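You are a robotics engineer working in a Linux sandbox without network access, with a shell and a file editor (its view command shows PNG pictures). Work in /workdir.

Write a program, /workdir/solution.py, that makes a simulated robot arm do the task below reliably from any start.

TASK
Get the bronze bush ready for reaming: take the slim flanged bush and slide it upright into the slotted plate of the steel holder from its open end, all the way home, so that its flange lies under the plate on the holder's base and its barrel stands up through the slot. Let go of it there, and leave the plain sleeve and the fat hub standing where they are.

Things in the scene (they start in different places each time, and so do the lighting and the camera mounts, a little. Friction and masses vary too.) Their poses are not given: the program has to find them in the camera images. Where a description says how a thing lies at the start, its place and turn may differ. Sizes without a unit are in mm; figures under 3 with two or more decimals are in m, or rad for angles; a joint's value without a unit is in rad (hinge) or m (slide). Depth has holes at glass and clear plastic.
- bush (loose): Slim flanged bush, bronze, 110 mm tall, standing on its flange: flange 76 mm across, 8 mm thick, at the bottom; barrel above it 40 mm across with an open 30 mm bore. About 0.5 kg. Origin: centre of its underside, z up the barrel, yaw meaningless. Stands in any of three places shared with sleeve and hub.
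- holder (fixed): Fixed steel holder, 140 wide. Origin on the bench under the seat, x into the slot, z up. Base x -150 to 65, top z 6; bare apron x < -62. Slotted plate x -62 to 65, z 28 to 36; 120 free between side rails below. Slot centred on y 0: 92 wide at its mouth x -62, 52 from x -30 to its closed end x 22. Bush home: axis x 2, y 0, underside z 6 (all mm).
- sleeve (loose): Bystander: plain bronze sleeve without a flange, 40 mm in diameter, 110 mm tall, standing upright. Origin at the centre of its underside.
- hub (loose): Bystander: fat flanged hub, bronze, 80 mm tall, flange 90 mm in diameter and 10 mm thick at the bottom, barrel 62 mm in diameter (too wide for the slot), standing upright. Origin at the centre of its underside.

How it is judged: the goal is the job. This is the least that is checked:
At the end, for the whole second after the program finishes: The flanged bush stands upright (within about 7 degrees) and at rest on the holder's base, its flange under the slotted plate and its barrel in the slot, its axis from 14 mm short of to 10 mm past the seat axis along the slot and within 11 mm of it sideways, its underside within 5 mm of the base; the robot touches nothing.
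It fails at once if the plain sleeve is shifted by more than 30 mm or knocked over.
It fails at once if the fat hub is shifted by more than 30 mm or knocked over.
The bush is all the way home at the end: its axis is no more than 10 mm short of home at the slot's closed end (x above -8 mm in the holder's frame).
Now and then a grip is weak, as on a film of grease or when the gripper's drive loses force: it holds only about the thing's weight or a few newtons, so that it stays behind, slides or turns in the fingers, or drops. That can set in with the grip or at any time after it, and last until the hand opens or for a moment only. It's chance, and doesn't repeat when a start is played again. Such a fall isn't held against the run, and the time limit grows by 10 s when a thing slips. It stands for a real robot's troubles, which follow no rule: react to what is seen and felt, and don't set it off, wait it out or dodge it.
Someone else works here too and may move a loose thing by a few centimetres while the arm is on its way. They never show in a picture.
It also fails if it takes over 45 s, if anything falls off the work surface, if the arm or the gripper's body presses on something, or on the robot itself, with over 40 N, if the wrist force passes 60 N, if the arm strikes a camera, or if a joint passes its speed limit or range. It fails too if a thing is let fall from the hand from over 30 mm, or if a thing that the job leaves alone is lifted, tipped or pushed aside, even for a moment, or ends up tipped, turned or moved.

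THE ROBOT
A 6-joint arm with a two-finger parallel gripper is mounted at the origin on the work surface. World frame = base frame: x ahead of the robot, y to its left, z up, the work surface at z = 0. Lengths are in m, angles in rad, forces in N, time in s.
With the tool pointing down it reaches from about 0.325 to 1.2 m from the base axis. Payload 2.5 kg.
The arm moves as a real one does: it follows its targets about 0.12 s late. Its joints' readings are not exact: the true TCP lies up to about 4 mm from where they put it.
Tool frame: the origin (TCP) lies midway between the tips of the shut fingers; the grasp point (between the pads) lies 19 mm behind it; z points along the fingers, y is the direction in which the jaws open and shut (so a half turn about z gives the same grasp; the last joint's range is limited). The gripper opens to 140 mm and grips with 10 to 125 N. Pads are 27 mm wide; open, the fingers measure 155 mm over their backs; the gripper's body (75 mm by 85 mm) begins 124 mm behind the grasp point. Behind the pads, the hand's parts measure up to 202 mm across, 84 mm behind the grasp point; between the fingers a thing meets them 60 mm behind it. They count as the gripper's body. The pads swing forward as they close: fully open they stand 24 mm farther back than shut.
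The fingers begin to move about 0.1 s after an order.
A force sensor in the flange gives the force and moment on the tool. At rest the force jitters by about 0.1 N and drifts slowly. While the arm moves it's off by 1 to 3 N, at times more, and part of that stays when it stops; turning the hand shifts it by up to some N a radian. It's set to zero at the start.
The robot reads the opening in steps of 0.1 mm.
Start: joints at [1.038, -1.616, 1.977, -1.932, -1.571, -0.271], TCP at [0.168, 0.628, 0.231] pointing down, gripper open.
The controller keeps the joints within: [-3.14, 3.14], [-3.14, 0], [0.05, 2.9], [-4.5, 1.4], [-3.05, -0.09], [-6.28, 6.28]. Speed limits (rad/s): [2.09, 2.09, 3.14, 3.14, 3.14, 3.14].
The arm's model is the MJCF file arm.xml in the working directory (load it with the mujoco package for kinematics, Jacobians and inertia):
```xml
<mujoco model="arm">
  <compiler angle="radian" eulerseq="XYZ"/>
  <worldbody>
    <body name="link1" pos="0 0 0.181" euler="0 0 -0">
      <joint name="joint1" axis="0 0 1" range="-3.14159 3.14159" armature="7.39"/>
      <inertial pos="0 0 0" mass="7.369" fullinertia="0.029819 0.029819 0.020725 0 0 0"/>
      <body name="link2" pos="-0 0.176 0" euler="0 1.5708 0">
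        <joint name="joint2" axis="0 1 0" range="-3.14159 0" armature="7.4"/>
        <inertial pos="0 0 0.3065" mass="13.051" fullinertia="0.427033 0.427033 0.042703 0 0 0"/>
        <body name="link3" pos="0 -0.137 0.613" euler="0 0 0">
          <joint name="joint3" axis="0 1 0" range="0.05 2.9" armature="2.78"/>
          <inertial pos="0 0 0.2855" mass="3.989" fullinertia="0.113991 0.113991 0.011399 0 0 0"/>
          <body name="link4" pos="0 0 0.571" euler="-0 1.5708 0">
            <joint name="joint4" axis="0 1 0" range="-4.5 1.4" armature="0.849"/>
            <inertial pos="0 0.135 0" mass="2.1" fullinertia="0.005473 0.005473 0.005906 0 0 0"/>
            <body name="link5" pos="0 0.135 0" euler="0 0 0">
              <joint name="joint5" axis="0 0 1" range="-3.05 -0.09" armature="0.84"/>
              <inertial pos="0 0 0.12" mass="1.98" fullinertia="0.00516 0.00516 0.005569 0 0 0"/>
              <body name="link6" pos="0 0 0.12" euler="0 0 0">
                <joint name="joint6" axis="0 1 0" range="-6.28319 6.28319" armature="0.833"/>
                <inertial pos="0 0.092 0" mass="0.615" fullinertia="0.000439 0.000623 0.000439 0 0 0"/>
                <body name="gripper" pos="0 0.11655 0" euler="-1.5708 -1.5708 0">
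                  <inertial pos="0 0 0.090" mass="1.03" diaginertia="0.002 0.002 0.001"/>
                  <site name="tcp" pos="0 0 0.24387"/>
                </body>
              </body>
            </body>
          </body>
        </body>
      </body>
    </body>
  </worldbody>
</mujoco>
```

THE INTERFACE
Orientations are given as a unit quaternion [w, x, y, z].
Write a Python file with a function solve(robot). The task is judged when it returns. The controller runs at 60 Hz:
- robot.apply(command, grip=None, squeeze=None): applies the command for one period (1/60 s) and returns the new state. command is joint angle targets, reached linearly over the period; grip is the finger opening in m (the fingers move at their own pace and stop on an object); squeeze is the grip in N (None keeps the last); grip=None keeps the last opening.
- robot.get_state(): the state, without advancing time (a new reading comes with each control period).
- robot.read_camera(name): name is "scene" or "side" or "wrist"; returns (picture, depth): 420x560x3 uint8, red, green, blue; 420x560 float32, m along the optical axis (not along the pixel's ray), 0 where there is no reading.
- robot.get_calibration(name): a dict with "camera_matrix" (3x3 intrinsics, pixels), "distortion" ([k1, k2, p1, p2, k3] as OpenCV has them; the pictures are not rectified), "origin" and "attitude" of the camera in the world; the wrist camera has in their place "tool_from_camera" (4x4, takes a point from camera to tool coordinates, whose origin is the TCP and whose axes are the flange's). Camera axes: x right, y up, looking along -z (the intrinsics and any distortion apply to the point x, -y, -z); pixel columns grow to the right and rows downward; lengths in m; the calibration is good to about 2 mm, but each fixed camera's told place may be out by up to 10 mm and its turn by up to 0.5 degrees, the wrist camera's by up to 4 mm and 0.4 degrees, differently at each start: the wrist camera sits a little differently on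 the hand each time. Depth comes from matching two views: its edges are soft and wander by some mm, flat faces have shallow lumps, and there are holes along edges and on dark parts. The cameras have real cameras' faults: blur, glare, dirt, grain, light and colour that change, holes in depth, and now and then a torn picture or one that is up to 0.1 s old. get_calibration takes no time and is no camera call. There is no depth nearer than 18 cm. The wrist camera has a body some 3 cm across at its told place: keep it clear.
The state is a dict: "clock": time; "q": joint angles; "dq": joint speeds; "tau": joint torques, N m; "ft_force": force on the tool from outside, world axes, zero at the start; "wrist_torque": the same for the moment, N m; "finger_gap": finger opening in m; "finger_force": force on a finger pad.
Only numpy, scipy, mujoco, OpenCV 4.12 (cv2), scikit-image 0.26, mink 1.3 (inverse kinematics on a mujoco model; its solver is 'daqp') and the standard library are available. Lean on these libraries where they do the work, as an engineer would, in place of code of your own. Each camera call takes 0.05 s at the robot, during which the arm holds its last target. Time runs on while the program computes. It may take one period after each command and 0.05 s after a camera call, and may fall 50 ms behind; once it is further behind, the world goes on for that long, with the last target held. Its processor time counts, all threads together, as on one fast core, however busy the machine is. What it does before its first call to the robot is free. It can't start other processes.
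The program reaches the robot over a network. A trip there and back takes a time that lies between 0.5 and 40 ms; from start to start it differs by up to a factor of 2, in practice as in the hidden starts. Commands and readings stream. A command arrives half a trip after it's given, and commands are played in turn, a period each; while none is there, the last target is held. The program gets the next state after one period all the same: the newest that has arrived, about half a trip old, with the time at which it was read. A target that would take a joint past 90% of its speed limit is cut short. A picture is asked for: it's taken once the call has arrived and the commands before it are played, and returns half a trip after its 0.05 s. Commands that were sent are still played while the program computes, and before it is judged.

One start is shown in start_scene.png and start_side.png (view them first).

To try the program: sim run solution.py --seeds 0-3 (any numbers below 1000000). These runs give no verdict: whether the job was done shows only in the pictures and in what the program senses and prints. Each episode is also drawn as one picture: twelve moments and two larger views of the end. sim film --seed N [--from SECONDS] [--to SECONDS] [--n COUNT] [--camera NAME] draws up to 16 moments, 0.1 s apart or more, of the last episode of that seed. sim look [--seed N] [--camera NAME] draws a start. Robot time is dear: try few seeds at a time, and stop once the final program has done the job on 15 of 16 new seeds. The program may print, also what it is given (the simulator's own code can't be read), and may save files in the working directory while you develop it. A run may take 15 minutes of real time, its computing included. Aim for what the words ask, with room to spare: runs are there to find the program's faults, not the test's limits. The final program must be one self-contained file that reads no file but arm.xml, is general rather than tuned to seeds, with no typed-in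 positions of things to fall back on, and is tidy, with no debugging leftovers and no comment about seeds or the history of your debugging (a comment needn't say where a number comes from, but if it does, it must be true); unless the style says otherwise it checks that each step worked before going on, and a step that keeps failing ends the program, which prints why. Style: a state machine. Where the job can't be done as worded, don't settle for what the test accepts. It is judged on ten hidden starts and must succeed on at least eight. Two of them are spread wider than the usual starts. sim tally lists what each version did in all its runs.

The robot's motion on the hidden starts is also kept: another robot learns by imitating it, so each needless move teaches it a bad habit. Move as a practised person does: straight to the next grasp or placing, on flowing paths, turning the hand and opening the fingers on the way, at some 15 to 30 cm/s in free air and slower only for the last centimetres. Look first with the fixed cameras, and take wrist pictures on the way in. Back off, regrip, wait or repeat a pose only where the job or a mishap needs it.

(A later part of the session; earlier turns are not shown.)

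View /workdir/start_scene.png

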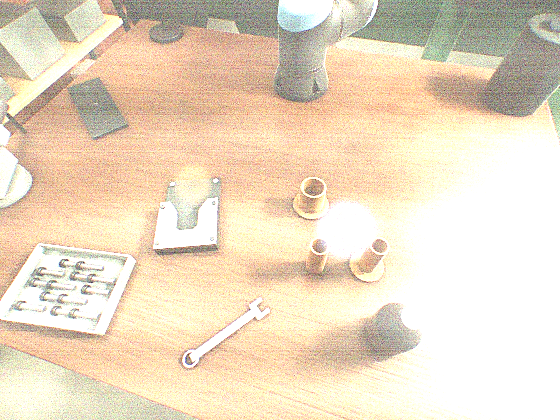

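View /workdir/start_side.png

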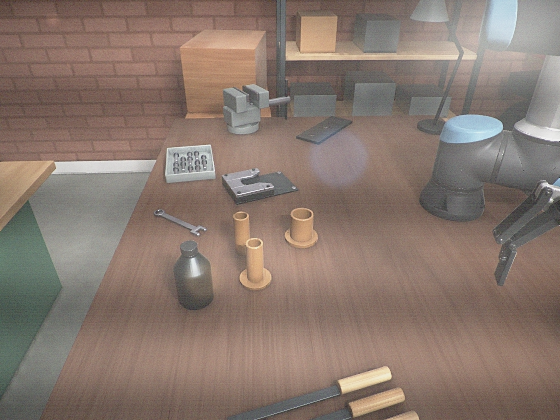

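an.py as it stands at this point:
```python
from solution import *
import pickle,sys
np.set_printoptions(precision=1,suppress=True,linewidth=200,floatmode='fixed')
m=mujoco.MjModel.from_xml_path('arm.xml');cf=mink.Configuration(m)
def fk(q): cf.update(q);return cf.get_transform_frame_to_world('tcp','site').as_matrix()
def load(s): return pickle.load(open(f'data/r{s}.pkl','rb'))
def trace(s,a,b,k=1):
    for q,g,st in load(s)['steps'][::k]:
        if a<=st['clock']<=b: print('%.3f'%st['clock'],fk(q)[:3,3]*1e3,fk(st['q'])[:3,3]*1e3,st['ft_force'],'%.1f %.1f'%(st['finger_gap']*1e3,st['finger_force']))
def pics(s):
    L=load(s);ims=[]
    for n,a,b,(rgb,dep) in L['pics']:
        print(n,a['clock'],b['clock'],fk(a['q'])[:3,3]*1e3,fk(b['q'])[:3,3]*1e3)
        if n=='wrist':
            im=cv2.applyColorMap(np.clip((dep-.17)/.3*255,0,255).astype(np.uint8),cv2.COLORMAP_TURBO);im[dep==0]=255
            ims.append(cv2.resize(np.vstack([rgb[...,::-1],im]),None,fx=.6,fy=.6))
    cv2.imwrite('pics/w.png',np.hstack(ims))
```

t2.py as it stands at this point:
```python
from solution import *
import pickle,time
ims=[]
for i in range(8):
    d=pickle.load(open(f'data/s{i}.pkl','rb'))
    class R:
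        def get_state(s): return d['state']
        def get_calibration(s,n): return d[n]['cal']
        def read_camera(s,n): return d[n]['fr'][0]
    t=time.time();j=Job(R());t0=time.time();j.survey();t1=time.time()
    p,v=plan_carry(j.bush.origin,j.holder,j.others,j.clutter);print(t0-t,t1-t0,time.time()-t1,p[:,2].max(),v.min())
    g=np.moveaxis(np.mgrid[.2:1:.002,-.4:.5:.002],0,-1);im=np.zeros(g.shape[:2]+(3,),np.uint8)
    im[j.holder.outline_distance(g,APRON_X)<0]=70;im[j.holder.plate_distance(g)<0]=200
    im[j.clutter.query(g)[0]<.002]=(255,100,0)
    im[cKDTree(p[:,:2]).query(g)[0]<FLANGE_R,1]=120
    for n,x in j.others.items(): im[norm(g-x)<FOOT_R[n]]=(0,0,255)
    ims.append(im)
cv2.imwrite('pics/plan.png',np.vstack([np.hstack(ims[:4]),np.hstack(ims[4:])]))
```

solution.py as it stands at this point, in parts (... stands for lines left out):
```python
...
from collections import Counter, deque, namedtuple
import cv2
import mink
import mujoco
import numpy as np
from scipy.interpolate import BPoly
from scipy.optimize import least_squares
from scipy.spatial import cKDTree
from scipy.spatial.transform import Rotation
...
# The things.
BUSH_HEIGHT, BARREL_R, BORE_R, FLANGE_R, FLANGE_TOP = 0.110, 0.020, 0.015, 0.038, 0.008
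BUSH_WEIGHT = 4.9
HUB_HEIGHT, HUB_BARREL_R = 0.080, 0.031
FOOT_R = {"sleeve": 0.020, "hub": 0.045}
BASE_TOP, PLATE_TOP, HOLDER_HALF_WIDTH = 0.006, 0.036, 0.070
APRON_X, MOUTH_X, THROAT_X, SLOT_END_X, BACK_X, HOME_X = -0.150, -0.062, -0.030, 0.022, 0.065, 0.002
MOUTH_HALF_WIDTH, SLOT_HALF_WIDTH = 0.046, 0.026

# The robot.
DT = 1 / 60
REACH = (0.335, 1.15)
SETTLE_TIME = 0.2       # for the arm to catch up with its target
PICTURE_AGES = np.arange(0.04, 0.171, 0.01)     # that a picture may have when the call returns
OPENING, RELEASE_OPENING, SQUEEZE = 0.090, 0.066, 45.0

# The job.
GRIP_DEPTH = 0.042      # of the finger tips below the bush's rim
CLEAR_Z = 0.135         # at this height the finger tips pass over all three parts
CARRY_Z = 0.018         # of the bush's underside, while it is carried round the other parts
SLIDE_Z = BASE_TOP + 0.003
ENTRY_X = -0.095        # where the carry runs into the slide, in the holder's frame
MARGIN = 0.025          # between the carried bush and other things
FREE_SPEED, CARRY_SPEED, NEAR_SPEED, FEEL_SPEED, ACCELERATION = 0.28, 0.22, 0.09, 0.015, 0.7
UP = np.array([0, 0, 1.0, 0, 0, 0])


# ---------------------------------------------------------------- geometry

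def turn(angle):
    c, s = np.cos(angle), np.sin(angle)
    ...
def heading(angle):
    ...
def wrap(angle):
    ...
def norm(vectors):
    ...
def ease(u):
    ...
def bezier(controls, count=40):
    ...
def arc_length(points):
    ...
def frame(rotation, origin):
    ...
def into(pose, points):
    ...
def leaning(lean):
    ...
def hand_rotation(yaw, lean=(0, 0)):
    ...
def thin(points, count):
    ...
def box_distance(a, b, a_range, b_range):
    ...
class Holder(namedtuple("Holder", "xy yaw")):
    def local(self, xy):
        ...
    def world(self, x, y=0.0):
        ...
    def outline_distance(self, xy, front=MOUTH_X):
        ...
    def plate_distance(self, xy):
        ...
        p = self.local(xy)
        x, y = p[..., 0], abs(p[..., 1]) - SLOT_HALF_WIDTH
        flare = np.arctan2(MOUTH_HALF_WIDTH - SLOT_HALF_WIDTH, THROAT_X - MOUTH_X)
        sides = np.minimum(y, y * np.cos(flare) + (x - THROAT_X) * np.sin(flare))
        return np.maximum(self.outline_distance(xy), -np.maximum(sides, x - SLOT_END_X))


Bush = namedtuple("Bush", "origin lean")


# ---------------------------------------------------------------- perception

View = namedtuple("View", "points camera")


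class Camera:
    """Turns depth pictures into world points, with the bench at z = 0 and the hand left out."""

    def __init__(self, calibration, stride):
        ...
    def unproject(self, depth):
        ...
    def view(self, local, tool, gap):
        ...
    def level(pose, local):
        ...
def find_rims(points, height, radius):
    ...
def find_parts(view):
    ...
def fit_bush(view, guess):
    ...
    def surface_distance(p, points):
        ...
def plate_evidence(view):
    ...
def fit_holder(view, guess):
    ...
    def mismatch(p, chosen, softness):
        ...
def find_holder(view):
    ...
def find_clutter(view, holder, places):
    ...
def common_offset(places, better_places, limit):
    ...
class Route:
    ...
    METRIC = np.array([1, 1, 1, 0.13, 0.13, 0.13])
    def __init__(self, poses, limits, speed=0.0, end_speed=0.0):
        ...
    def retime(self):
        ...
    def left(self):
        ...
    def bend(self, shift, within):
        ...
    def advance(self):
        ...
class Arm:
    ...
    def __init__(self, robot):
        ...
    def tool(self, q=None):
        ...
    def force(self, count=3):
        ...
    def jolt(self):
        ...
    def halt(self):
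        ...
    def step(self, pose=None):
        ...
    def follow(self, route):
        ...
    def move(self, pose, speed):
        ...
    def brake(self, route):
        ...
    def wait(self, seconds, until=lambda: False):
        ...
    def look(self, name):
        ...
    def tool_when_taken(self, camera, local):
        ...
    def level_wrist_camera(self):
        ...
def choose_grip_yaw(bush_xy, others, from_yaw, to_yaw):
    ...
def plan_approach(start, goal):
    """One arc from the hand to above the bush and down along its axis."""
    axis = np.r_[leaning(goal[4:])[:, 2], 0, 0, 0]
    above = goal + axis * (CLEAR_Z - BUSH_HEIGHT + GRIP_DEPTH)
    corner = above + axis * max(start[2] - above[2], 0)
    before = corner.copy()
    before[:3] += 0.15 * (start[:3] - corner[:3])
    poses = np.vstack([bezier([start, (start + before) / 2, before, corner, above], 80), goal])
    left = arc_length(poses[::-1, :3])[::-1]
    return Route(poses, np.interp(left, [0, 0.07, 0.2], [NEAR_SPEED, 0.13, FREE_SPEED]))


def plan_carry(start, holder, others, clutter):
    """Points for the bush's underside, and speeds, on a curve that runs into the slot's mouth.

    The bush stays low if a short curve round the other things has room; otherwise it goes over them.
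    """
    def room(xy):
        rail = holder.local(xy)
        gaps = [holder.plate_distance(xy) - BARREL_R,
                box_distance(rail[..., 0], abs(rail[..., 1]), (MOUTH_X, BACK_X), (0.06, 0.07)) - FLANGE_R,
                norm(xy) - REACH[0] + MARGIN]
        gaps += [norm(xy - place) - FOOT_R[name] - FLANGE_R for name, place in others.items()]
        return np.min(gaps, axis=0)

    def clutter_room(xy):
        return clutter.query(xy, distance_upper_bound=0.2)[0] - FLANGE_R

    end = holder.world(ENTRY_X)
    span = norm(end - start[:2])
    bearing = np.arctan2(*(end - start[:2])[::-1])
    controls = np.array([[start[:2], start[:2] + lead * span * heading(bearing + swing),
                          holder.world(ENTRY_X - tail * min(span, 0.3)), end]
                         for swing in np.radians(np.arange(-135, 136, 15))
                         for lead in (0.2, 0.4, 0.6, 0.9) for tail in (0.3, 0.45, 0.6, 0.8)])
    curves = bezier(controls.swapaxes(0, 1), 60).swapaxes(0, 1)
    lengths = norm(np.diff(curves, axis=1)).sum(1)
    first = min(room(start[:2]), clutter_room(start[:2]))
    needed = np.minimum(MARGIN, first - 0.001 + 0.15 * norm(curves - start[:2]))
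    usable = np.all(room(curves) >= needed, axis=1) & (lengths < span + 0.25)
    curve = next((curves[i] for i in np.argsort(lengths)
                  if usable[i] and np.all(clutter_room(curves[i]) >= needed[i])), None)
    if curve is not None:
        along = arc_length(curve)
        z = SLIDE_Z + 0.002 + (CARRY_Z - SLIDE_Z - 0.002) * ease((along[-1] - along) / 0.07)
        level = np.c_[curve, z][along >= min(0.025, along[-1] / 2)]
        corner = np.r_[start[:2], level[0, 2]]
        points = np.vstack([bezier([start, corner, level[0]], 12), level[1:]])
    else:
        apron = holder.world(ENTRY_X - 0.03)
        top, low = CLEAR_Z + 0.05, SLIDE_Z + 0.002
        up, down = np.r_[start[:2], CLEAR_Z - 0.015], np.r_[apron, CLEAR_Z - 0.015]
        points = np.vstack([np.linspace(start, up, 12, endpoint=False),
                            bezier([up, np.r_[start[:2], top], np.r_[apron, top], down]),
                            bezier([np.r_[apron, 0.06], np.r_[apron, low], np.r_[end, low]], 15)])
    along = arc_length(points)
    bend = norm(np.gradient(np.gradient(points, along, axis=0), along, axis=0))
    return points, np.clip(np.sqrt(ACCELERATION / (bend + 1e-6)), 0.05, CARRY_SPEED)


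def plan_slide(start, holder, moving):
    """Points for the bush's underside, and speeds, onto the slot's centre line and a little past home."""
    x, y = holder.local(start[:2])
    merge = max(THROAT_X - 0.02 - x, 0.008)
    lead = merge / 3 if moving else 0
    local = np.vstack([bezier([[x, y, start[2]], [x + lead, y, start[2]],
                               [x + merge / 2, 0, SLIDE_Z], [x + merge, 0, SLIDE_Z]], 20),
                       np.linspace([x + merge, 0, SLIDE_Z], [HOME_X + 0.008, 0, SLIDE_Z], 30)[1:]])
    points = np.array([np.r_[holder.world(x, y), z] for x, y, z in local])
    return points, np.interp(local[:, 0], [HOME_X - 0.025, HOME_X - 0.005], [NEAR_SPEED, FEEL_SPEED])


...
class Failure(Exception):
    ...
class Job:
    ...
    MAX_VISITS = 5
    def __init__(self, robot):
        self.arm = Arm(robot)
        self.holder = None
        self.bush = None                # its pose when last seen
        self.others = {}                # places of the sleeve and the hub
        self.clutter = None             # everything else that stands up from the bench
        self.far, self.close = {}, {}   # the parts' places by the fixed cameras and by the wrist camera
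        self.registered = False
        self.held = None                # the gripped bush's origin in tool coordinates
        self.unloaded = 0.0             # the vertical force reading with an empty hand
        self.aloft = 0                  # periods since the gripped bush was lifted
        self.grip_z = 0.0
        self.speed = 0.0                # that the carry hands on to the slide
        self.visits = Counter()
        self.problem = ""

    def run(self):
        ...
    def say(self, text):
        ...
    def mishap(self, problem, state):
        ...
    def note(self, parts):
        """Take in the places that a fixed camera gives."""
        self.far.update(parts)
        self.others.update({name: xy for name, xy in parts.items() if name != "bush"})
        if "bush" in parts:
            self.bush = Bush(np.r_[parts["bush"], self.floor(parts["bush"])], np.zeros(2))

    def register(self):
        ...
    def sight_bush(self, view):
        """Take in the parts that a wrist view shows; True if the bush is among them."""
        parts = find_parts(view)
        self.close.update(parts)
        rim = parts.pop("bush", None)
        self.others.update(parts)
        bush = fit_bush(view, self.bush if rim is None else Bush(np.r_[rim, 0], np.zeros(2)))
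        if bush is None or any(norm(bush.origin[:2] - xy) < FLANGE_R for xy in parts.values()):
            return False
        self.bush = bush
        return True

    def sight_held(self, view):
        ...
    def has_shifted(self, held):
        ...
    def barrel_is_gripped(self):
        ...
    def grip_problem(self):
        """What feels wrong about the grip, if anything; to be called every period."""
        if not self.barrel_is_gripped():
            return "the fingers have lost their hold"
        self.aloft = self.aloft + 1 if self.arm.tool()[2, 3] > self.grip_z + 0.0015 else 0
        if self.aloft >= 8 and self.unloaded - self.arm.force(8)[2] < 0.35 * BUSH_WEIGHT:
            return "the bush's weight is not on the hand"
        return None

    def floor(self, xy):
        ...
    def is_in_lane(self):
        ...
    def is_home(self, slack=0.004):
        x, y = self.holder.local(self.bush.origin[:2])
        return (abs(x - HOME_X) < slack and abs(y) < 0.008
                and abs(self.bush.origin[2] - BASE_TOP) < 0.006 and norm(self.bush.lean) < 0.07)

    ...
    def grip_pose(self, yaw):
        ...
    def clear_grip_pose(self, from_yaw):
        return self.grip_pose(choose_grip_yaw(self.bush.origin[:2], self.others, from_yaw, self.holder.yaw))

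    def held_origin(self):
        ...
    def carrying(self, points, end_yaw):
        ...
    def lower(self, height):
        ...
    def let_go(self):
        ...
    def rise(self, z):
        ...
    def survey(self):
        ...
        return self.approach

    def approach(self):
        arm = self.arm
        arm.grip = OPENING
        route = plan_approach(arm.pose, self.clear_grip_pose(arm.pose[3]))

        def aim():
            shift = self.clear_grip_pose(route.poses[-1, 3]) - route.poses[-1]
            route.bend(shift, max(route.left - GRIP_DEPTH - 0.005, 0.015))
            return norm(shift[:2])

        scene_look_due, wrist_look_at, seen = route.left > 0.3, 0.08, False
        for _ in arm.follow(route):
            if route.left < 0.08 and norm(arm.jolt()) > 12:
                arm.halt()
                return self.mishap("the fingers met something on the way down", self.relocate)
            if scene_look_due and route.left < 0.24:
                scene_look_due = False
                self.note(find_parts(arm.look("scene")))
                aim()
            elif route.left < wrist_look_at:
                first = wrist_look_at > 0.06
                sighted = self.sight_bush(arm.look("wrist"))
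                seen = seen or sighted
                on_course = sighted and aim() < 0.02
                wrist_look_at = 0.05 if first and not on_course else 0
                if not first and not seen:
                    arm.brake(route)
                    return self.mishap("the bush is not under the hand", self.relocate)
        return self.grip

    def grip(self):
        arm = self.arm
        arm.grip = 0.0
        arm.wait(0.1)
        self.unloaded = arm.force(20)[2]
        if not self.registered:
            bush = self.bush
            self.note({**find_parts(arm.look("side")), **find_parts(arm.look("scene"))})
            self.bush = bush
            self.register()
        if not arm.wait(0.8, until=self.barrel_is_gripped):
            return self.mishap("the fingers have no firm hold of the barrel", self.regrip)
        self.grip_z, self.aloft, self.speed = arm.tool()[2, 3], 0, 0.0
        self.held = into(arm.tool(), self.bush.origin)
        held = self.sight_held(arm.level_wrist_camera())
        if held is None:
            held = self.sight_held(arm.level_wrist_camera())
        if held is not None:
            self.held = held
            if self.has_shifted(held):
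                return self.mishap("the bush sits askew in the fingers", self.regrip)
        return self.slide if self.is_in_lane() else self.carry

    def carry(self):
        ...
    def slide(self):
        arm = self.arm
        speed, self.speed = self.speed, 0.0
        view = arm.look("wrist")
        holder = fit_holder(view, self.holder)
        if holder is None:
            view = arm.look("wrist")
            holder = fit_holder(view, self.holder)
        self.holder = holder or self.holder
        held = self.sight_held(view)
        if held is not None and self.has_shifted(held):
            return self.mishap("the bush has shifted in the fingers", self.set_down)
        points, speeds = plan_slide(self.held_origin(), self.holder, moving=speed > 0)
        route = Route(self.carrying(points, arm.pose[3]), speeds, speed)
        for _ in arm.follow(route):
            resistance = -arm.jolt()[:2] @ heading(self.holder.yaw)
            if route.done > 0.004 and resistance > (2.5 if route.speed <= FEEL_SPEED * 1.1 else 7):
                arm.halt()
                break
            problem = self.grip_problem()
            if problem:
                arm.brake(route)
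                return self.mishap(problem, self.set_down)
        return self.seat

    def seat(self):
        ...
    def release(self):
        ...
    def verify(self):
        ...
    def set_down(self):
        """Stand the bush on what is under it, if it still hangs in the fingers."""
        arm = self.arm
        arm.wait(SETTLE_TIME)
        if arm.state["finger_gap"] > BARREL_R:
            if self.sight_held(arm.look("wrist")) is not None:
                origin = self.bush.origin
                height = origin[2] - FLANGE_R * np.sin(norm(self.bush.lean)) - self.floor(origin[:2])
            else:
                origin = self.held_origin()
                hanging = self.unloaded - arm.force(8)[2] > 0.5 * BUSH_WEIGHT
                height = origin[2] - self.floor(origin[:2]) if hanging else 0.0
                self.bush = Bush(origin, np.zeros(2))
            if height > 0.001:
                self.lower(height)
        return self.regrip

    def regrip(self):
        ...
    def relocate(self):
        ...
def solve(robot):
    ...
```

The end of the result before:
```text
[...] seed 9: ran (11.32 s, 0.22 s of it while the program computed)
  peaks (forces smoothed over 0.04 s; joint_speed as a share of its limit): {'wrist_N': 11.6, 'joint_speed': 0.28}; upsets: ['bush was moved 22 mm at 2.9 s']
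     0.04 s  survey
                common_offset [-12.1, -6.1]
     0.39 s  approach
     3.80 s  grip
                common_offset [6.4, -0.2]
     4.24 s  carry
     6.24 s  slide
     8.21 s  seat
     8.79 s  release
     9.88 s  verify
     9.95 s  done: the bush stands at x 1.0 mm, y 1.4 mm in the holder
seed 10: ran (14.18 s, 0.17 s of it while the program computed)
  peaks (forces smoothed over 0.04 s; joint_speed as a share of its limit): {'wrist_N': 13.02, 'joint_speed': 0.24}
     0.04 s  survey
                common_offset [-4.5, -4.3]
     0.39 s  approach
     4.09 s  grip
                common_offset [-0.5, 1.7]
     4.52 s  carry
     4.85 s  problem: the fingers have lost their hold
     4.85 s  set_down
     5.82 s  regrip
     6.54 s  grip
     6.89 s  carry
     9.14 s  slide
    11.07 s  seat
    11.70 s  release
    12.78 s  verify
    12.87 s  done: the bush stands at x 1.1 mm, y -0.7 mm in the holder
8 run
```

```bash
cd /workdir; awk '/^seed 4:/,/^seed 5:/' last.txt | tail -n +12;awk '/^seed 8:/,/carry/' last.txt | tail -n 12; awk '/^seed 10:/,/slide/' last.txt | tail -n 14; python -c "
from an import *
trace(4,4.2,6.1,3);print();trace(10,4.4,5.9,3);print();trace(7,7.8,8.6,2)"; sim film --seed 4 --from 4.3 --to 6.5 --n 12 --camera side
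```

```text
                fit_bush [526.6, 243.7, -0.1, -5.9, -2.4]
     3.84 s  grip
                find_parts {'hub': [643.7, 238.9], 'sleeve': [458.6, 342.7], 'bush': [531.2, 241.3]}
                find_parts {'hub': [644.5, 238.8], 'sleeve': [460.7, 337.6], 'bush': [527.9, 241.6]}
                common_offset [-2.0, 3.1]
                fit_bush [526.3, 244.6, 0.1, -0.2, -0.9]
     4.27 s  carry
     5.52 s  problem: the bush met something on the way
     5.52 s  set_down
                fit_bush [461.2, 75.3, 6.8, 102.2, 147.7]
     5.79 s  regrip
                find_parts {'bush': [465.6, 78.4]}
                fit_bush [463.9, 79.8, 0.1, 1.0, 0.3]
     6.68 s  grip
                fit_bush [464.0, 79.7, 0.0, 0.6, -2.4]
     7.01 s  carry
     7.91 s  slide
                fit_holder [580.0, -89.2, -494.2]
                fit_bush [480.2, -18.0, 13.3, -2.7, -2.4]
     9.93 s  seat
                fit_holder [580.9, -93.2, -485.7]
                fit_bush [582.6, -92.1, 8.2, 0.1, 12.7]
    10.53 s  release
    11.62 s  verify
                fit_holder [580.9, -93.0, -491.7]
                find_parts {'bush': [584.3, -92.7]}
                fit_bush [583.2, -91.5, 6.2, 0.8, -2.2]
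    11.70 s  done: the bush stands at x 1.2 mm, y 2.5 mm in the holder
    LOG data/run_1799188500372844160.pkl
seed 5: ran (11.79 s, 0.17 s of it while the program computed)
                common_offset [8.1, 7.4]
                fit_holder [496.5, -151.3, 346.1]
     0.40 s  approach
                find_parts {'hub': [401.0, 118.8], 'sleeve': [514.6, 303.5], 'bush': [549.8, 153.0]}
                find_parts {'sleeve': [507.2, 304.5], 'bush': [552.6, 168.1]}
                fit_bush [552.6, 167.7, -0.2, -4.1, -12.0]
     4.05 s  grip
                find_parts {'hub': [402.3, 120.0], 'sleeve': [515.8, 305.2]}
                find_parts {'sleeve': [514.9, 303.4], 'bush': [558.2, 166.8]}
                common_offset [-6.6, 1.2]
                fit_bush [551.4, 168.9, -0.0, 0.0, -4.2]
     4.47 s  carry
                find_parts {'sleeve': [522.5, 334.0], 'bush': [562.6, 170.6]}
                common_offset [-0.5, 1.7]
                fit_bush [559.8, 173.5, -0.2, -3.9, 3.0]
     4.52 s  carry
     4.85 s  problem: the fingers have lost their hold
     4.85 s  set_down
                fit_bush [560.1, 160.9, 3.6, 0.3, 3.9]
     5.82 s  regrip
                find_parts {'bush': [562.2, 159.0]}
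                fit_bush [560.7, 159.5, -0.4, -5.7, 0.4]
     6.54 s  grip
                fit_bush [561.3, 161.2, -0.2, -0.5, -2.2]
     6.89 s  carry
     9.14 s  slide
4.300 [526.5 244.1  68.0] [526.8 244.2  68.2] [3.0 6.2 3.7] 38.1 45.1
4.350 [526.4 244.0  69.0] [526.8 244.2  68.2] [3.2 6.1 3.0] 38.1 45.1
4.400 [526.4 243.7  71.6] [526.6 244.1  68.3] [ 3.0  5.7 -0.4] 38.0 39.2
4.450 [526.4 242.3  75.6] [526.3 244.0  68.8] [ 2.8  5.9 -3.6] 38.0 38.1
4.500 [526.2 239.5  79.6] [526.1 243.6  70.5] [ 3.2  6.7 -4.3] 37.8 36.5
4.550 [526.0 235.1  82.8] [526.0 242.6  73.4] [ 2.7  8.0 -4.2] 37.8 33.9
4.600 [525.7 229.0  84.9] [526.0 240.5  76.9] [ 2.3  8.0 -3.4] 37.8 31.0
4.650 [525.1 221.0  85.9] [525.9 237.0  80.2] [ 3.7  8.0 -2.2] 37.8 28.6
4.700 [523.5 211.3  86.1] [525.6 231.8  82.8] [ 2.7  7.2 -4.2] 36.9 52.1
4.750 [521.0 200.9  86.1] [525.1 225.0  84.4] [ 3.7  6.6 -3.2] 36.9 52.1
4.800 [518.1 190.2  86.1] [523.8 216.5  85.2] [ 3.5  5.9 -3.4] 36.9 52.1
4.850 [514.9 179.7  86.1] [522.0 206.9  85.6] [ 3.8  7.1 -3.1] 36.9 52.1
4.900 [511.6 169.2  86.1] [519.4 196.7  85.7] [ 4.4  6.7 -5.3] 36.9 52.1
4.950 [508.2 158.8  86.1] [516.5 186.3  85.8] [ 1.5  6.5 -5.0] 36.9 52.1
5.000 [504.7 148.3  86.1] [513.4 175.9  85.8] [ 2.9  7.3 -5.1] 36.9 52.0
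5.050 [501.3 137.9  86.1] [510.1 165.4  85.8] [ 3.0  7.5 -5.9] 36.9 52.0
5.100 [497.8 127.4  86.1] [506.7 155.0  85.8] [ 3.2  7.6 -6.0] 36.9 52.0
5.150 [494.4 117.0  86.1] [503.3 144.5  85.8] [ 2.6  8.3 -5.2] 36.9 52.0
5.200 [491.1 106.5  86.1] [499.8 134.1  85.8] [ 2.7  5.7 -5.8] 36.9 52.0
5.250 [487.9  96.0  86.1] [496.4 123.7  85.8] [ 3.3  6.0 -5.6] 36.9 52.0
5.300 [484.8  85.4  86.1] [493.0 113.2  85.8] [ 2.6  7.1 -5.0] 36.9 52.0
5.350 [481.9  74.8  86.1] [489.8 102.7  85.8] [ 0.9  5.4 -6.1] 36.9 52.0
5.400 [479.2  64.1  86.1] [486.6  92.2  85.8] [ 2.1  6.6 -5.2] 36.9 52.0
5.450 [476.8  53.4  86.1] [483.6  81.6  85.8] [ 1.8  5.3 -6.5] 36.9 52.0
5.500 [474.8  42.6  86.1] [481.0  71.6  85.8] [ 3.6 23.3 -2.2] 36.8 52.2
5.550 [480.1  68.3  85.8] [478.2  61.4  85.6] [-1.3 16.9 -3.7] 36.9 52.6
5.600 [480.1  68.3  85.8] [477.2  54.5  86.0] [-7.6  0.8 12.3] 36.9 54.1
5.650 [480.1  68.3  85.8] [478.0  58.5  85.9] [ 2.8  5.0 -4.4] 36.9 52.6
5.700 [480.1  68.3  85.8] [479.1  63.3  85.9] [ 3.5  6.1 -0.5] 36.9 52.9
5.825 [480.1  68.3  85.8] [480.0  67.6  85.8] [ 2.2  4.5 -0.1] 36.9 53.0
5.875 [480.1  68.3  85.8] [480.0  68.0  85.8] [ 2.1  4.2 -0.2] 36.9 53.0
5.925 [480.1  68.3  85.8] [480.1  68.1  85.8] [ 3.2  4.2 -2.9] 37.8 32.4
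5.975 [480.1  68.3  85.8] [480.0  68.3  85.7] [ 2.2  5.2 -0.1] 48.9 0.0
6.025 [480.1  68.3  85.8] [480.1  68.3  85.8] [2.0 5.2 0.0] 61.3 0.0
6.075 [480.1  68.3  85.8] [480.1  68.3  85.8] [ 2.2  5.1 -0.2] 65.9 0.0

4.442 [559.2 172.5  67.5] [559.1 172.3  67.6] [ 6.0 16.6 16.3] 39.0 25.9
4.567 [559.2 172.5  67.8] [559.5 172.5  67.8] [2.2 1.3 3.4] 38.3 45.2
4.617 [559.2 172.3  69.3] [559.5 172.5  67.8] [3.2 1.4 2.3] 38.3 45.2
4.667 [559.4 171.6  72.4] [559.3 172.4  67.9] [ 2.1  1.1 -0.5] 38.1 31.2
4.717 [559.9 169.6  76.4] [559.0 172.3  68.6] [ 2.5  1.4 -4.2] 38.1 30.5
4.767 [560.8 165.9  80.1] [559.0 171.8  70.5] [ 1.2  3.5 -3.2] 38.4 17.6
4.817 [561.8 161.4  82.7] [559.3 170.5  73.5] [ 2.4  3.0 -1.7] 38.5 15.6
4.867 [562.6 158.3  83.9] [560.0 168.0  77.0] [ 2.5  4.2 -1.2] 38.5 14.3
4.917 [562.8 157.4  84.2] [561.0 164.6  80.0] [ 2.1  4.4 -7.9] 37.0 50.8
4.967 [562.8 157.4  84.2] [561.8 161.3  82.0] [ 2.5  1.3 -4.2] 37.0 50.5
5.017 [562.8 157.4  84.2] [562.3 159.2  83.1] [ 2.3  1.0 -4.4] 37.0 50.5
5.150 [562.8 157.4  84.1] [562.5 157.6  83.8] [ 1.7  1.3 -5.0] 37.0 50.5
5.200 [562.8 157.4  83.8] [562.5 157.5  83.8] [ 1.8  2.0 -4.8] 37.0 50.5
5.250 [562.8 157.4  83.3] [562.5 157.4  83.8] [ 1.8  1.5 -4.7] 37.0 50.5
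5.300 [562.8 157.4  82.9] [562.5 157.4  83.6] [ 2.2  1.3 -4.5] 37.0 50.5
5.350 [562.8 157.4  82.5] [562.5 157.4  83.3] [ 2.2  1.6 -5.2] 37.0 50.5
5.400 [562.8 157.4  82.1] [562.4 157.4  82.9] [ 2.7  1.7 -4.7] 37.0 50.5
5.450 [562.8 157.4  81.8] [562.4 157.4  82.5] [ 2.7  1.8 -5.0] 37.0 50.5
5.500 [562.8 157.4  81.4] [562.4 157.4  82.1] [ 2.7  1.9 -4.5] 37.0 50.5
5.550 [562.8 157.4  81.1] [562.4 157.4  81.7] [ 1.9  1.7 -4.6] 37.0 50.5
5.600 [562.8 157.4  80.7] [562.4 157.4  81.3] [ 2.2  2.0 -3.8] 37.0 50.5
5.650 [562.8 157.4  80.4] [562.4 157.4  81.0] [ 1.6  1.7 -3.9] 37.0 50.5
5.700 [562.8 157.4  80.0] [562.4 157.4  80.6] [ 1.6  1.8 -4.1] 37.0 50.5
5.750 [562.8 157.4  79.7] [562.4 157.4  80.3] [ 1.7  1.4 -3.9] 37.0 50.5
5.800 [562.8 157.4  79.3] [562.4 157.4  79.9] [ 1.3  1.3 -3.9] 37.0 50.5
5.850 [562.4 157.4  79.8] [562.6 157.4  79.8] [0.6 1.3 3.1] 37.0 51.2
5.900 [562.4 157.4  79.8] [562.9 157.4  79.8] [0.2 2.1 4.7] 37.0 51.3

7.825 [541.4 -87.8  77.5] [539.1 -87.0  77.1] [-2.1 -2.3 -4.9] 37.7 44.9
7.858 [541.9 -88.0  77.5] [539.5 -87.1  77.1] [-1.9 -2.5 -4.0] 37.7 44.8
7.892 [542.3 -88.1  77.5] [540.0 -87.2  77.1] [-2.5 -2.7 -4.1] 37.7 44.7
7.925 [542.8 -88.3  77.5] [540.4 -87.4  77.0] [-3.1 -2.8 -4.7] 37.7 44.6
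7.958 [543.3 -88.4  77.5] [540.9 -87.5  77.0] [-2.7 -2.7 -4.2] 37.7 44.5
7.992 [543.8 -88.6  77.5] [541.4 -87.7  77.0] [-2.9 -3.4 -3.7] 37.7 44.4
8.025 [544.2 -88.7  77.5] [541.8 -87.9  77.0] [-4.0 -2.8 -0.4] 37.7 44.7
8.058 [544.7 -88.9  77.5] [542.3 -88.0  77.1] [-5.9 -1.6  2.4] 37.7 45.0
8.092 [542.3 -88.0  77.1] [542.9 -88.2  77.2] [-7.1 -1.3  3.5] 37.7 45.2
8.200 [542.3 -88.0  77.1] [542.8 -88.2  77.2] [-3.6 -3.3 -0.4] 37.7 45.0
8.233 [542.3 -88.0  77.0] [542.5 -88.2  77.1] [-2.7 -4.1 -1.3] 37.7 44.9
8.267 [542.3 -88.0  76.8] [542.4 -88.1  77.0] [-3.1 -4.3 -0.9] 37.7 44.9
8.300 [542.3 -88.0  76.6] [542.3 -88.1  77.0] [-3.1 -4.3 -0.6] 37.7 44.9
8.333 [542.3 -88.0  76.4] [542.3 -88.0  77.0] [-3.6 -3.9  2.1] 37.7 45.1
8.367 [542.3 -88.0  76.1] [542.3 -88.1  76.9] [-4.7 -3.2  5.6] 37.7 45.4
8.400 [542.3 -88.1  76.9] [542.4 -88.1  76.9] [-6.9 -2.3 10.9] 37.7 45.9
8.433 [542.3 -88.1  76.9] [542.5 -88.1  76.9] [-7.5 -2.0 11.0] 37.7 46.1
8.467 [542.3 -88.1  76.9] [542.5 -88.1  76.9] [-5.1 -2.7  5.7] 37.7 45.7
8.500 [542.3 -88.1  76.9] [542.4 -88.1  76.9] [-1.0 -4.5 -3.2] 38.5 18.3
8.533 [542.3 -88.1  76.9] [542.3 -88.0  76.9] [-1.5 -4.4  0.2] 45.5 0.0
8.567 [542.3 -88.1  76.9] [542.3 -88.1  76.9] [-1.6 -4.4  0.3] 53.8 0.0
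8.600 [542.3 -88.1  77.0] [542.3 -88.1  76.9] [-1.6 -4.6  0.0] 62.1 0.0
picture: /workdir/pics/part_0_4.png
```

View /workdir/pics/part_0_4.png

```bash
cd /workdir; awk '/^seed 7:/,/done/' last.txt | tail -n 16; python -c "
from an import *
trace(8,4.4,8.2,12);trace(7,6,7.9,5)
for s in range(1,11):
    S=[x[2] for x in load(s)['steps'] if x[1]==0];f=np.array([x['finger_force'] for x in S]);g=np.array([x['finger_gap'] for x in S]);i=np.argmax(f>40)+1
    print(s,f[i:].min(),f[i:].max(),g[i:].min(),g[i:].max())
"
```

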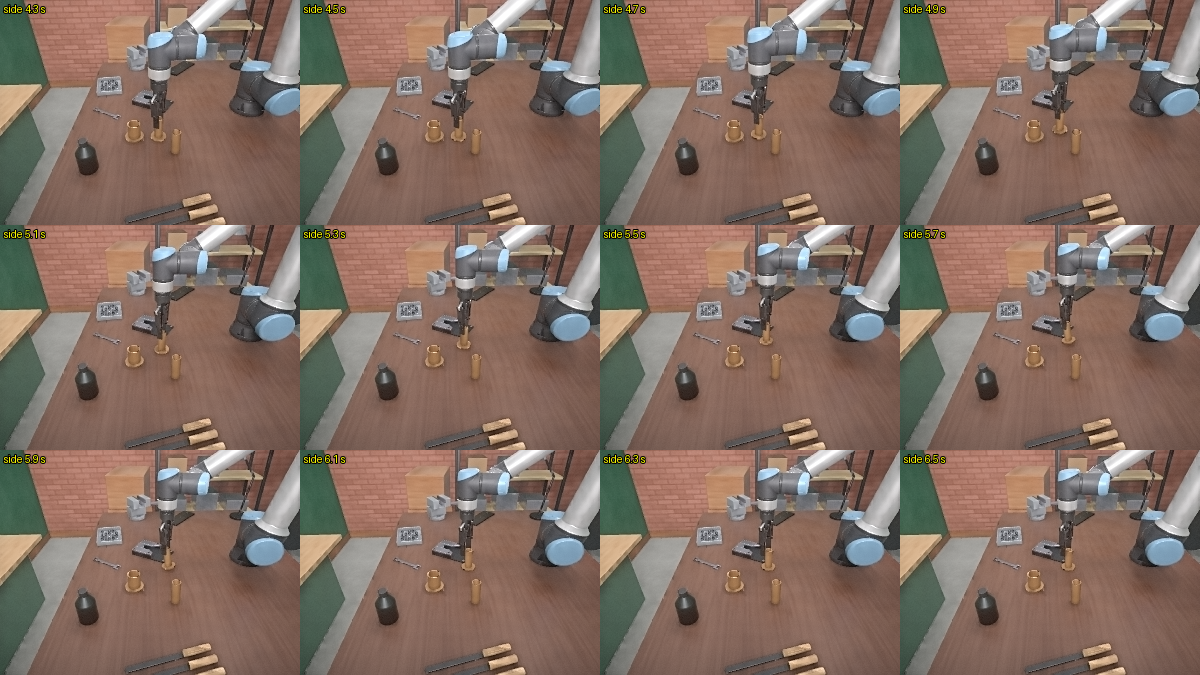

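```text
                find_parts {'hub': [501.9, 121.4], 'bush': [471.6, 242.5], 'sleeve': [597.3, 224.4]}
                common_offset [2.3, -0.0]
                fit_bush [473.9, 241.9, -0.2, -8.8, -7.3]
     4.06 s  carry
     5.92 s  slide
                fit_holder [538.2, -86.5, -318.1]
                fit_bush [425.9, -41.5, 12.1, -4.1, -1.6]
     8.06 s  seat
                fit_holder [537.6, -87.0, -313.1]
                fit_bush [538.3, -86.7, 7.7, 6.8, 45.5]
     8.37 s  release
     9.43 s  verify
                fit_holder [537.0, -86.9, -316.7]
                find_parts {'bush': [539.4, -86.8]}
                fit_bush [537.9, -85.8, 6.1, -0.0, 1.4]
     9.52 s  done: the bush stands at x 0.5 mm, y 1.4 mm in the holder
4.617 [551.8 168.0  72.8] [551.9 168.0  68.3] [-1.3  5.7 -4.3] 38.1 44.4
4.817 [551.8 168.0 103.0] [551.1 168.0  80.7] [-1.3  6.4 -6.8] 38.1 44.4
5.017 [551.8 168.0 146.9] [551.5 168.0 117.5] [-2.3  3.5 -5.1] 38.1 44.5
5.217 [551.7 167.7 187.7] [551.7 168.0 161.2] [-1.4  4.8 -4.1] 38.1 44.5
5.417 [543.5 151.3 209.8] [550.0 164.2 195.4] [-1.3  5.8 -4.3] 38.1 44.5
5.617 [525.3 114.5 223.8] [537.3 138.8 214.9] [-2.0  4.9 -4.2] 38.1 44.5
5.817 [506.1  75.7 231.2] [518.8 101.3 226.3] [-1.1  6.2 -4.2] 38.1 44.5
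6.017 [486.7  36.4 235.1] [499.4  62.3 232.4] [-1.0  5.0 -4.0] 38.1 44.5
6.217 [467.2  -3.0 236.7] [480.0  23.0 235.5] [-3.2  5.9 -4.4] 38.1 44.5
6.417 [447.7 -42.4 236.2] [460.5 -16.4 236.4] [-1.8  4.5 -4.1] 38.1 44.5
6.617 [428.2 -81.8 233.5] [441.0 -55.7 235.1] [-0.8  8.1 -3.8] 38.1 44.5
6.817 [ 408.9 -120.9  228.0] [421.6 -95.0 231.5] [-2.1  5.4 -4.2] 38.1 44.5
7.017 [ 389.9 -159.3  217.9] [ 402.4 -133.9  224.7] [-1.6  6.3 -4.5] 38.1 44.5
7.217 [ 375.1 -189.2  199.0] [ 384.1 -171.0  211.7] [-4.3  4.9 -3.8] 38.1 44.5
7.417 [ 373.0 -193.4  170.4] [ 374.0 -191.3  190.0] [-3.5  4.6 -3.9] 38.1 44.5
7.617 [ 373.0 -193.3  132.0] [ 373.0 -193.3  157.6] [-2.7  4.7 -3.6] 38.1 44.5
7.817 [ 379.9 -190.9   92.4] [ 374.1 -192.9  117.0] [-2.0  5.2 -2.2] 38.1 44.5
8.100 [ 399.6 -183.8   79.2] [ 393.3 -185.4   81.0] [-2.1  5.9 -4.3] 38.1 44.5
6.075 [446.2 -54.6  79.5] [437.1 -50.4  79.7] [-1.7 -3.6 -5.0] 37.7 45.0
6.158 [453.2 -57.2  79.2] [442.1 -52.8  79.2] [-1.7 -2.9 -4.9] 37.7 45.0
6.242 [460.2 -59.9  78.8] [448.7 -55.4  79.0] [-2.3 -3.1 -4.6] 37.7 45.0
6.325 [467.1 -62.6  78.3] [455.7 -58.1  78.7] [-1.8 -3.0 -4.2] 37.7 45.0
6.408 [474.1 -65.3  77.9] [462.6 -60.8  78.3] [-1.4 -4.1 -4.8] 37.7 45.0
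6.492 [481.2 -67.9  77.6] [469.6 -63.5  77.8] [-1.7 -2.2 -3.8] 37.7 45.0
6.575 [488.3 -70.3  77.5] [476.6 -66.1  77.5] [-1.6 -3.6 -4.5] 37.7 45.0
6.658 [495.4 -72.7  77.5] [483.7 -68.6  77.3] [-0.3 -3.2 -3.6] 37.7 45.0
6.742 [502.5 -75.0  77.5] [490.8 -71.0  77.2] [-2.9 -4.5 -5.1] 37.7 45.0
6.825 [509.6 -77.4  77.5] [497.9 -73.4  77.2] [-1.7 -4.1 -4.8] 37.7 45.0
6.908 [516.7 -79.7  77.5] [505.0 -75.8  77.2] [-2.0 -3.1 -4.7] 37.7 45.0
6.992 [522.6 -81.6  77.5] [512.1 -78.1  77.2] [-2.0 -4.3 -4.2] 37.7 45.0
7.075 [527.0 -83.1  77.5] [518.6 -80.2  77.2] [-1.2 -4.0 -4.7] 37.7 45.0
7.158 [530.1 -84.1  77.5] [523.8 -82.0  77.2] [-1.6 -3.2 -4.8] 37.7 45.0
7.242 [532.4 -84.8  77.5] [527.7 -83.2  77.2] [-1.3 -3.3 -4.0] 37.7 45.0
7.325 [534.1 -85.4  77.5] [530.5 -84.2  77.2] [-1.2 -2.3 -5.0] 37.7 45.0
7.408 [535.4 -85.8  77.5] [532.6 -84.8  77.1] [-2.1 -3.0 -4.0] 37.7 45.0
7.492 [536.6 -86.2  77.5] [534.2 -85.4  77.1] [-1.2 -3.0 -4.5] 37.7 45.0
7.575 [537.8 -86.6  77.5] [535.5 -85.8  77.1] [-1.6 -3.2 -4.5] 37.7 45.0
7.658 [539.0 -87.0  77.5] [536.7 -86.2  77.1] [-0.8 -2.5 -4.7] 37.7 45.0
7.742 [540.2 -87.4  77.5] [537.9 -86.6  77.1] [-1.4 -2.9 -4.9] 37.7 45.0
7.825 [541.4 -87.8  77.5] [539.1 -87.0  77.1] [-2.1 -2.3 -4.9] 37.7 44.9
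1 44.09530459963321 45.16927966084154 0.038525000000000004 0.03864
2 45.26128563535167 46.15236444224138 0.037720000000000004 0.037720000000000004
3 44.363015505468866 45.5667296642855 0.038755 0.038755
4 0.0 54.80812067194299 0.0368 0.06601
5 44.7576878491509 45.529815011825576 0.037950000000000005 0.038065
6 44.29306504068876 45.39557148145832 0.037835 0.037835
7 44.40663454821333 45.4203815641813 0.037720000000000004 0.038065
8 44.291034681493215 45.1435826063258 0.038065 0.038065
9 44.618663729634136 45.56545571540482 0.037720000000000004 0.037720000000000004
10 0.0 51.32268554996699 0.03703 0.06601
```

```bash
cd /workdir; python -c "
from an import *
for s,t in((2,2.7),(3,2.0),(8,3.1),(9,2.9)):
    S=load(s)['steps'];g=[x for x in S if x[1]==0][8];a=min(S,key=lambda x:abs(x[2]['clock']-t));print(s,(fk(a[2]['q'])-fk(g[0]))[:3,3]*1e3)
"
python - <<'E'
s=open('p2.py').read()
def rep(a,b):
    global s
    assert s.count(a)==1,a
    s=s.replace(a,b)
def between(a,b,new):
    global s
    i=s.index(a);j=s.index(b,i);s=s[:i]+new+s[j:]
between('def plan_carry(','def plan_slide(','''def find_low_curve(start, holder, others, clutter):
    """The shortest of a family of curves into the slot's mouth that leaves the bush room, or None."""
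    def room(xy):
        x, y = np.moveaxis(holder.local(xy), -1, 0)
        rails = box_distance(x, abs(y), (MOUTH_X, BACK_X), (RAIL_Y, HOLDER_HALF_WIDTH))
        gaps = [holder.plate_distance(xy) - BARREL_R, rails - FLANGE_R, norm(xy) - REACH[0] + min(MARGINS)]
        gaps += [norm(xy - place) - FOOT_R[name] - FLANGE_R for name, place in others.items()]
        return np.min(gaps, axis=0)

    def clutter_room(xy):
        return clutter.query(xy, distance_upper_bound=0.2)[0] - FLANGE_R

    end = holder.world(ENTRY_X)
    span = norm(end - start)
    bearing = np.arctan2(*(end - start)[::-1])
    size, side = min(span, 0.3), np.sign(holder.local(start)[1])
    leads = [start + lead * span * heading(bearing + swing)
             for swing in np.radians(np.arange(-140, 141, 20)) for lead in (0.25, 0.5, 0.8, 1.2)]
    tails = [(holder.world(ENTRY_X - back * size, side * aside * size), holder.world(ENTRY_X - 0.22 * size))
             for back in (-0.3, 0.0, 0.2, 0.45, 0.8) for aside in (0.4, 0.9)]
    controls = np.array([[start, lead, *tail, end] for lead in leads for tail in tails])
    curves = bezier(controls.swapaxes(0, 1), 70).swapaxes(0, 1)
    lengths = norm(np.diff(curves, axis=1)).sum(1)
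    curves = curves[np.argsort(lengths)][:np.sum(lengths < span + 0.25)]
    rooms = room(curves)
    escape = min(room(start), clutter_room(start)) - 0.001 + 0.15 * norm(curves - start)
    for margin in MARGINS:
        needed = np.minimum(margin, escape)
        for i in np.flatnonzero(np.all(rooms >= needed, axis=1)):
            if np.all(clutter_room(curves[i]) >= needed[i]):
                return curves[i]
    return None


def plan_carry(start, holder, others, clutter):
    """Points for the bush's underside, and speeds: round the other things or, failing that, over them."""
    low = SLIDE_Z + 0.002
    entry = np.r_[holder.world(ENTRY_X), low]
    curve = find_low_curve(start[:2], holder, others, clutter)
    if curve is not None:
        along = arc_length(curve)
        level = np.c_[curve, low + (CARRY_Z - low) * ease((along[-1] - along) / 0.06)]
        level = level[along >= min(0.025, along[-1] / 2)]
        points = np.vstack([bezier([start, np.r_[start[:2], level[0, 2]], level[0]], 12), level[1:]])
    else:
        apron = holder.world(ENTRY_X - 0.03)
        shoulder, top = BUSH_HEIGHT + 0.01, BUSH_HEIGHT + 0.05
        arch = [np.r_[start[:2], shoulder], np.r_[start[:2], top], np.r_[apron, top], np.r_[apron, shoulder]]
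        points = np.vstack([np.linspace(start, arch[0], 12, endpoint=False), bezier(arch),
                            bezier([np.r_[apron, 0.06], np.r_[apron, low], entry], 15)])
    run_in = np.linspace(entry, np.r_[holder.world(LOOK_X), low], 6)
    points = np.vstack([points[:-1], run_in])
    along = arc_length(points)
    bend = norm(np.gradient(np.gradient(points, along, axis=0), along, axis=0))
    speeds = np.clip(np.sqrt(ACCELERATION / (bend + 1e-6)), 0.05, CARRY_SPEED)
    speeds[-len(run_in):] = NEAR_SPEED
    return points, speeds


''')
rep("[HOME_X + 0.008, 0, SLIDE_Z]","[HOME_X + 0.005, 0, SLIDE_Z]")
rep("    merge = max(THROAT_X - 0.02 - x, 0.008)\n","    merge = max(THROAT_X - 0.015 - x, 0.004)\n")
between('''
        def aim():''','''        return self.grip

    def grip(self)''','''        looks = [0.105, 0.052]      # way left at each look; the last is just before the tips pass the rim
        for _ in arm.follow(route):
            if not looks and norm(arm.jolt()) > 10:
                arm.halt()
                return self.mishap("the fingers met something on the way down", self.relocate)
            if looks and route.left < looks[0]:
                looks.pop(0)
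                if self.sight_bush(arm.look("wrist")) or (not looks and self.sight_bush(arm.look("wrist"))):
                    shift = self.clear_grip_pose(route.poses[-1, 3]) - route.poses[-1]
                    slight = norm(shift * Route.METRIC) < 0.01
                    route.bend(shift, route.left - (0.01 if slight else GRIP_DEPTH - 0.002))
                elif not looks:
                    return self.mishap("the bush is not under the hand", self.relocate)
''')
rep('''        if not self.barrel_is_gripped():
            return "the fingers have lost their hold"
''','''        if not self.barrel_is_gripped():
            return "the fingers have lost their hold"
        now, then = self.arm.state, self.gripped
        if (abs(now["finger_gap"] - then["finger_gap"]) > 0.0006
                or abs(now["finger_force"] - then["finger_force"]) > 0.12 * SQUEEZE):
            return "the bush is felt to slip"
''')
rep('''        self.grip_z = 0.0
''','''        self.grip_z = 0.0               # the TCP's height when it was gripped
        self.gripped = None             # the readings with the grip settled
        self.doubted = False            # whether this grip has already been checked for a slip
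''')
rep('''        return self.slide if self.is_in_lane() else self.carry
''','''        self.gripped, self.doubted = arm.state, False
        return self.slide if self.is_in_lane() else self.carry
''')
rep('''        if not arm.wait(0.8, until=self.barrel_is_gripped):
            return self.mishap("the fingers have no firm hold of the barrel", self.regrip)
''','''        if not arm.wait(0.8, until=self.barrel_is_gripped):
            return self.mishap("the fingers have no firm hold of the barrel", self.regrip)
        arm.wait(0.05)
''')
rep('''            resistance = -arm.jolt()[:2] @ heading(self.holder.yaw)
            if route.done > 0.004 and resistance > (2.5 if route.speed <= FEEL_SPEED * 1.1 else 7):
''','''            jolt = arm.jolt()
            resistance = -jolt[:2] @ heading(self.holder.yaw)
            # At the slot's end the bush pivots in the fingers until its flange bears on the base.
            at_end = route.left < 0.01 and max(resistance, jolt[2]) > 2.2
            if route.done > 0.004 and (at_end or resistance > 7):
''')
rep('''        """Stand the bush on what is under it, if it still hangs in the fingers."""
''','''        """Stand the bush on what is under it, unless it proves to be held as well as before."""
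''')
rep('''            if self.sight_held(arm.look("wrist")) is not None:
                origin''','''            held = self.sight_held(arm.look("wrist"))
            if held is not None:
                if not (self.doubted or self.has_shifted(held) or self.grip_problem()):
                    self.doubted = True
                    return self.slide if self.is_in_lane() else self.carry
                origin''')
rep("norm(self.bush.lean) < 0.07)","norm(self.bush.lean) < 0.08)")
rep('''        bush = fit_bush(view, self.bush if rim is None else Bush(np.r_[rim, 0], np.zeros(2)))
''','''        bush = fit_bush(view, self.bush if rim is None else upright(rim))
        if bush is None:
            tops = view.points[abs(view.points[:, 2] - BUSH_HEIGHT) < 0.015, :2]
            tops = tops[norm(tops - self.bush.origin[:2]) < 0.06]
            bush = fit_bush(view, upright(tops.mean(0))) if len(tops) else None
''')
rep('''any(norm(bush.origin[:2] - xy) < FLANGE_R for xy in parts.values())''','''any(norm(bush.origin[:2] - xy) < FLANGE_R for xy in parts.values())''')
rep('''Bush(np.r_[parts["bush"], self.floor(parts["bush"])], np.zeros(2))''','''upright(parts["bush"], self.floor(parts["bush"]))''')
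open('p2.py','w').write(s)
s=open('p1.py').read()
rep('''Bush = namedtuple("Bush", "origin lean")
''','''Bush = namedtuple("Bush", "origin lean")


def upright(xy, z=0.0):
    return Bush(np.r_[xy, z], np.zeros(2))
''')
rep("MOUTH_HALF_WIDTH, SLOT_HALF_WIDTH = 0.046, 0.026","MOUTH_HALF_WIDTH, SLOT_HALF_WIDTH, RAIL_Y = 0.046, 0.026, 0.060")
between("GRIP_DEPTH =","FREE_SPEED",'''GRIP_DEPTH = 0.042          # of the finger tips below the bush's rim
CLEAR_Z = 0.135             # at this height the finger tips pass over all three parts
CARRY_Z = 0.018             # of the bush's underside, while it is carried round the other parts
SLIDE_Z = BASE_TOP + 0.003
ENTRY_X = -0.095            # where the carry joins the slot's centre line, in the holder's frame
LOOK_X = -0.075             # where the wrist camera checks the line and the slide begins
MARGINS = (0.025, 0.016)    # between the carried bush and other things: wanted, and least
''')
open('p1.py','w').write(s)
E
cat p1.py p2.py > solution.py
cat > t4.py <<'E'
from solution import *
import time
rng=np.random.default_rng(0);ims=[];hi=0;T=[];V=[];cl=cKDTree(np.empty((0,2)))
for k in range(400):
    h=Holder(np.array([rng.uniform(.48,.7),rng.uniform(-.3,-.07)]),rng.uniform(-.75,.75))
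    while 1:
        P=np.array([[.48,.11],[.61,.2],[.49,.29]])+rng.uniform(-.08,.08,(3,2));rng.shuffle(P)
        if min(norm(P-np.roll(P,1,0)))>.095 and h.outline_distance(P,APRON_X).min()>.06:break
    o={'sleeve':P[1],'hub':P[2]};t=time.time();p,v=plan_carry(np.r_[P[0],0],h,o,cl);T.append(time.time()-t);H=p[:,2].max()>.05;hi+=H;V.append(v.min())
    if len(ims)<12 and (H or k<8):
        g=np.moveaxis(np.mgrid[.2:.85:.002,-.4:.45:.002],0,-1);im=np.zeros(g.shape[:2]+(3,),np.uint8)
        im[h.outline_distance(g,APRON_X)<0]=70;im[h.plate_distance(g)<0]=200;dd=cKDTree(p[:,:2]).query(g)[0]
        im[dd<FLANGE_R,0 if H else 1]=160;im[dd<.003]=255
        for n,x in o.items(): im[norm(g-x)<FOOT_R[n]]=(0,0,255)
        ims.append(im)
print(hi,max(T),np.percentile(V,[1,10,50]));ims+=[ims[0]*0]*4
cv2.imwrite('pics/plan.png',np.vstack([np.hstack(ims[i:i+4]) for i in(0,4,8)]))
E
OMP_NUM_THREADS=1 python t4.py
```

View /workdir/pics/plan.png

```text
2 [-32.6  17.5 124.6]
3 [-82.7 126.2 160.1]
8 [-12.9  -0.9 116.6]
9 [  5.9  20.4 112.9]
14 0.017890453338623047 [0.0886597 0.09      0.09     ]
```

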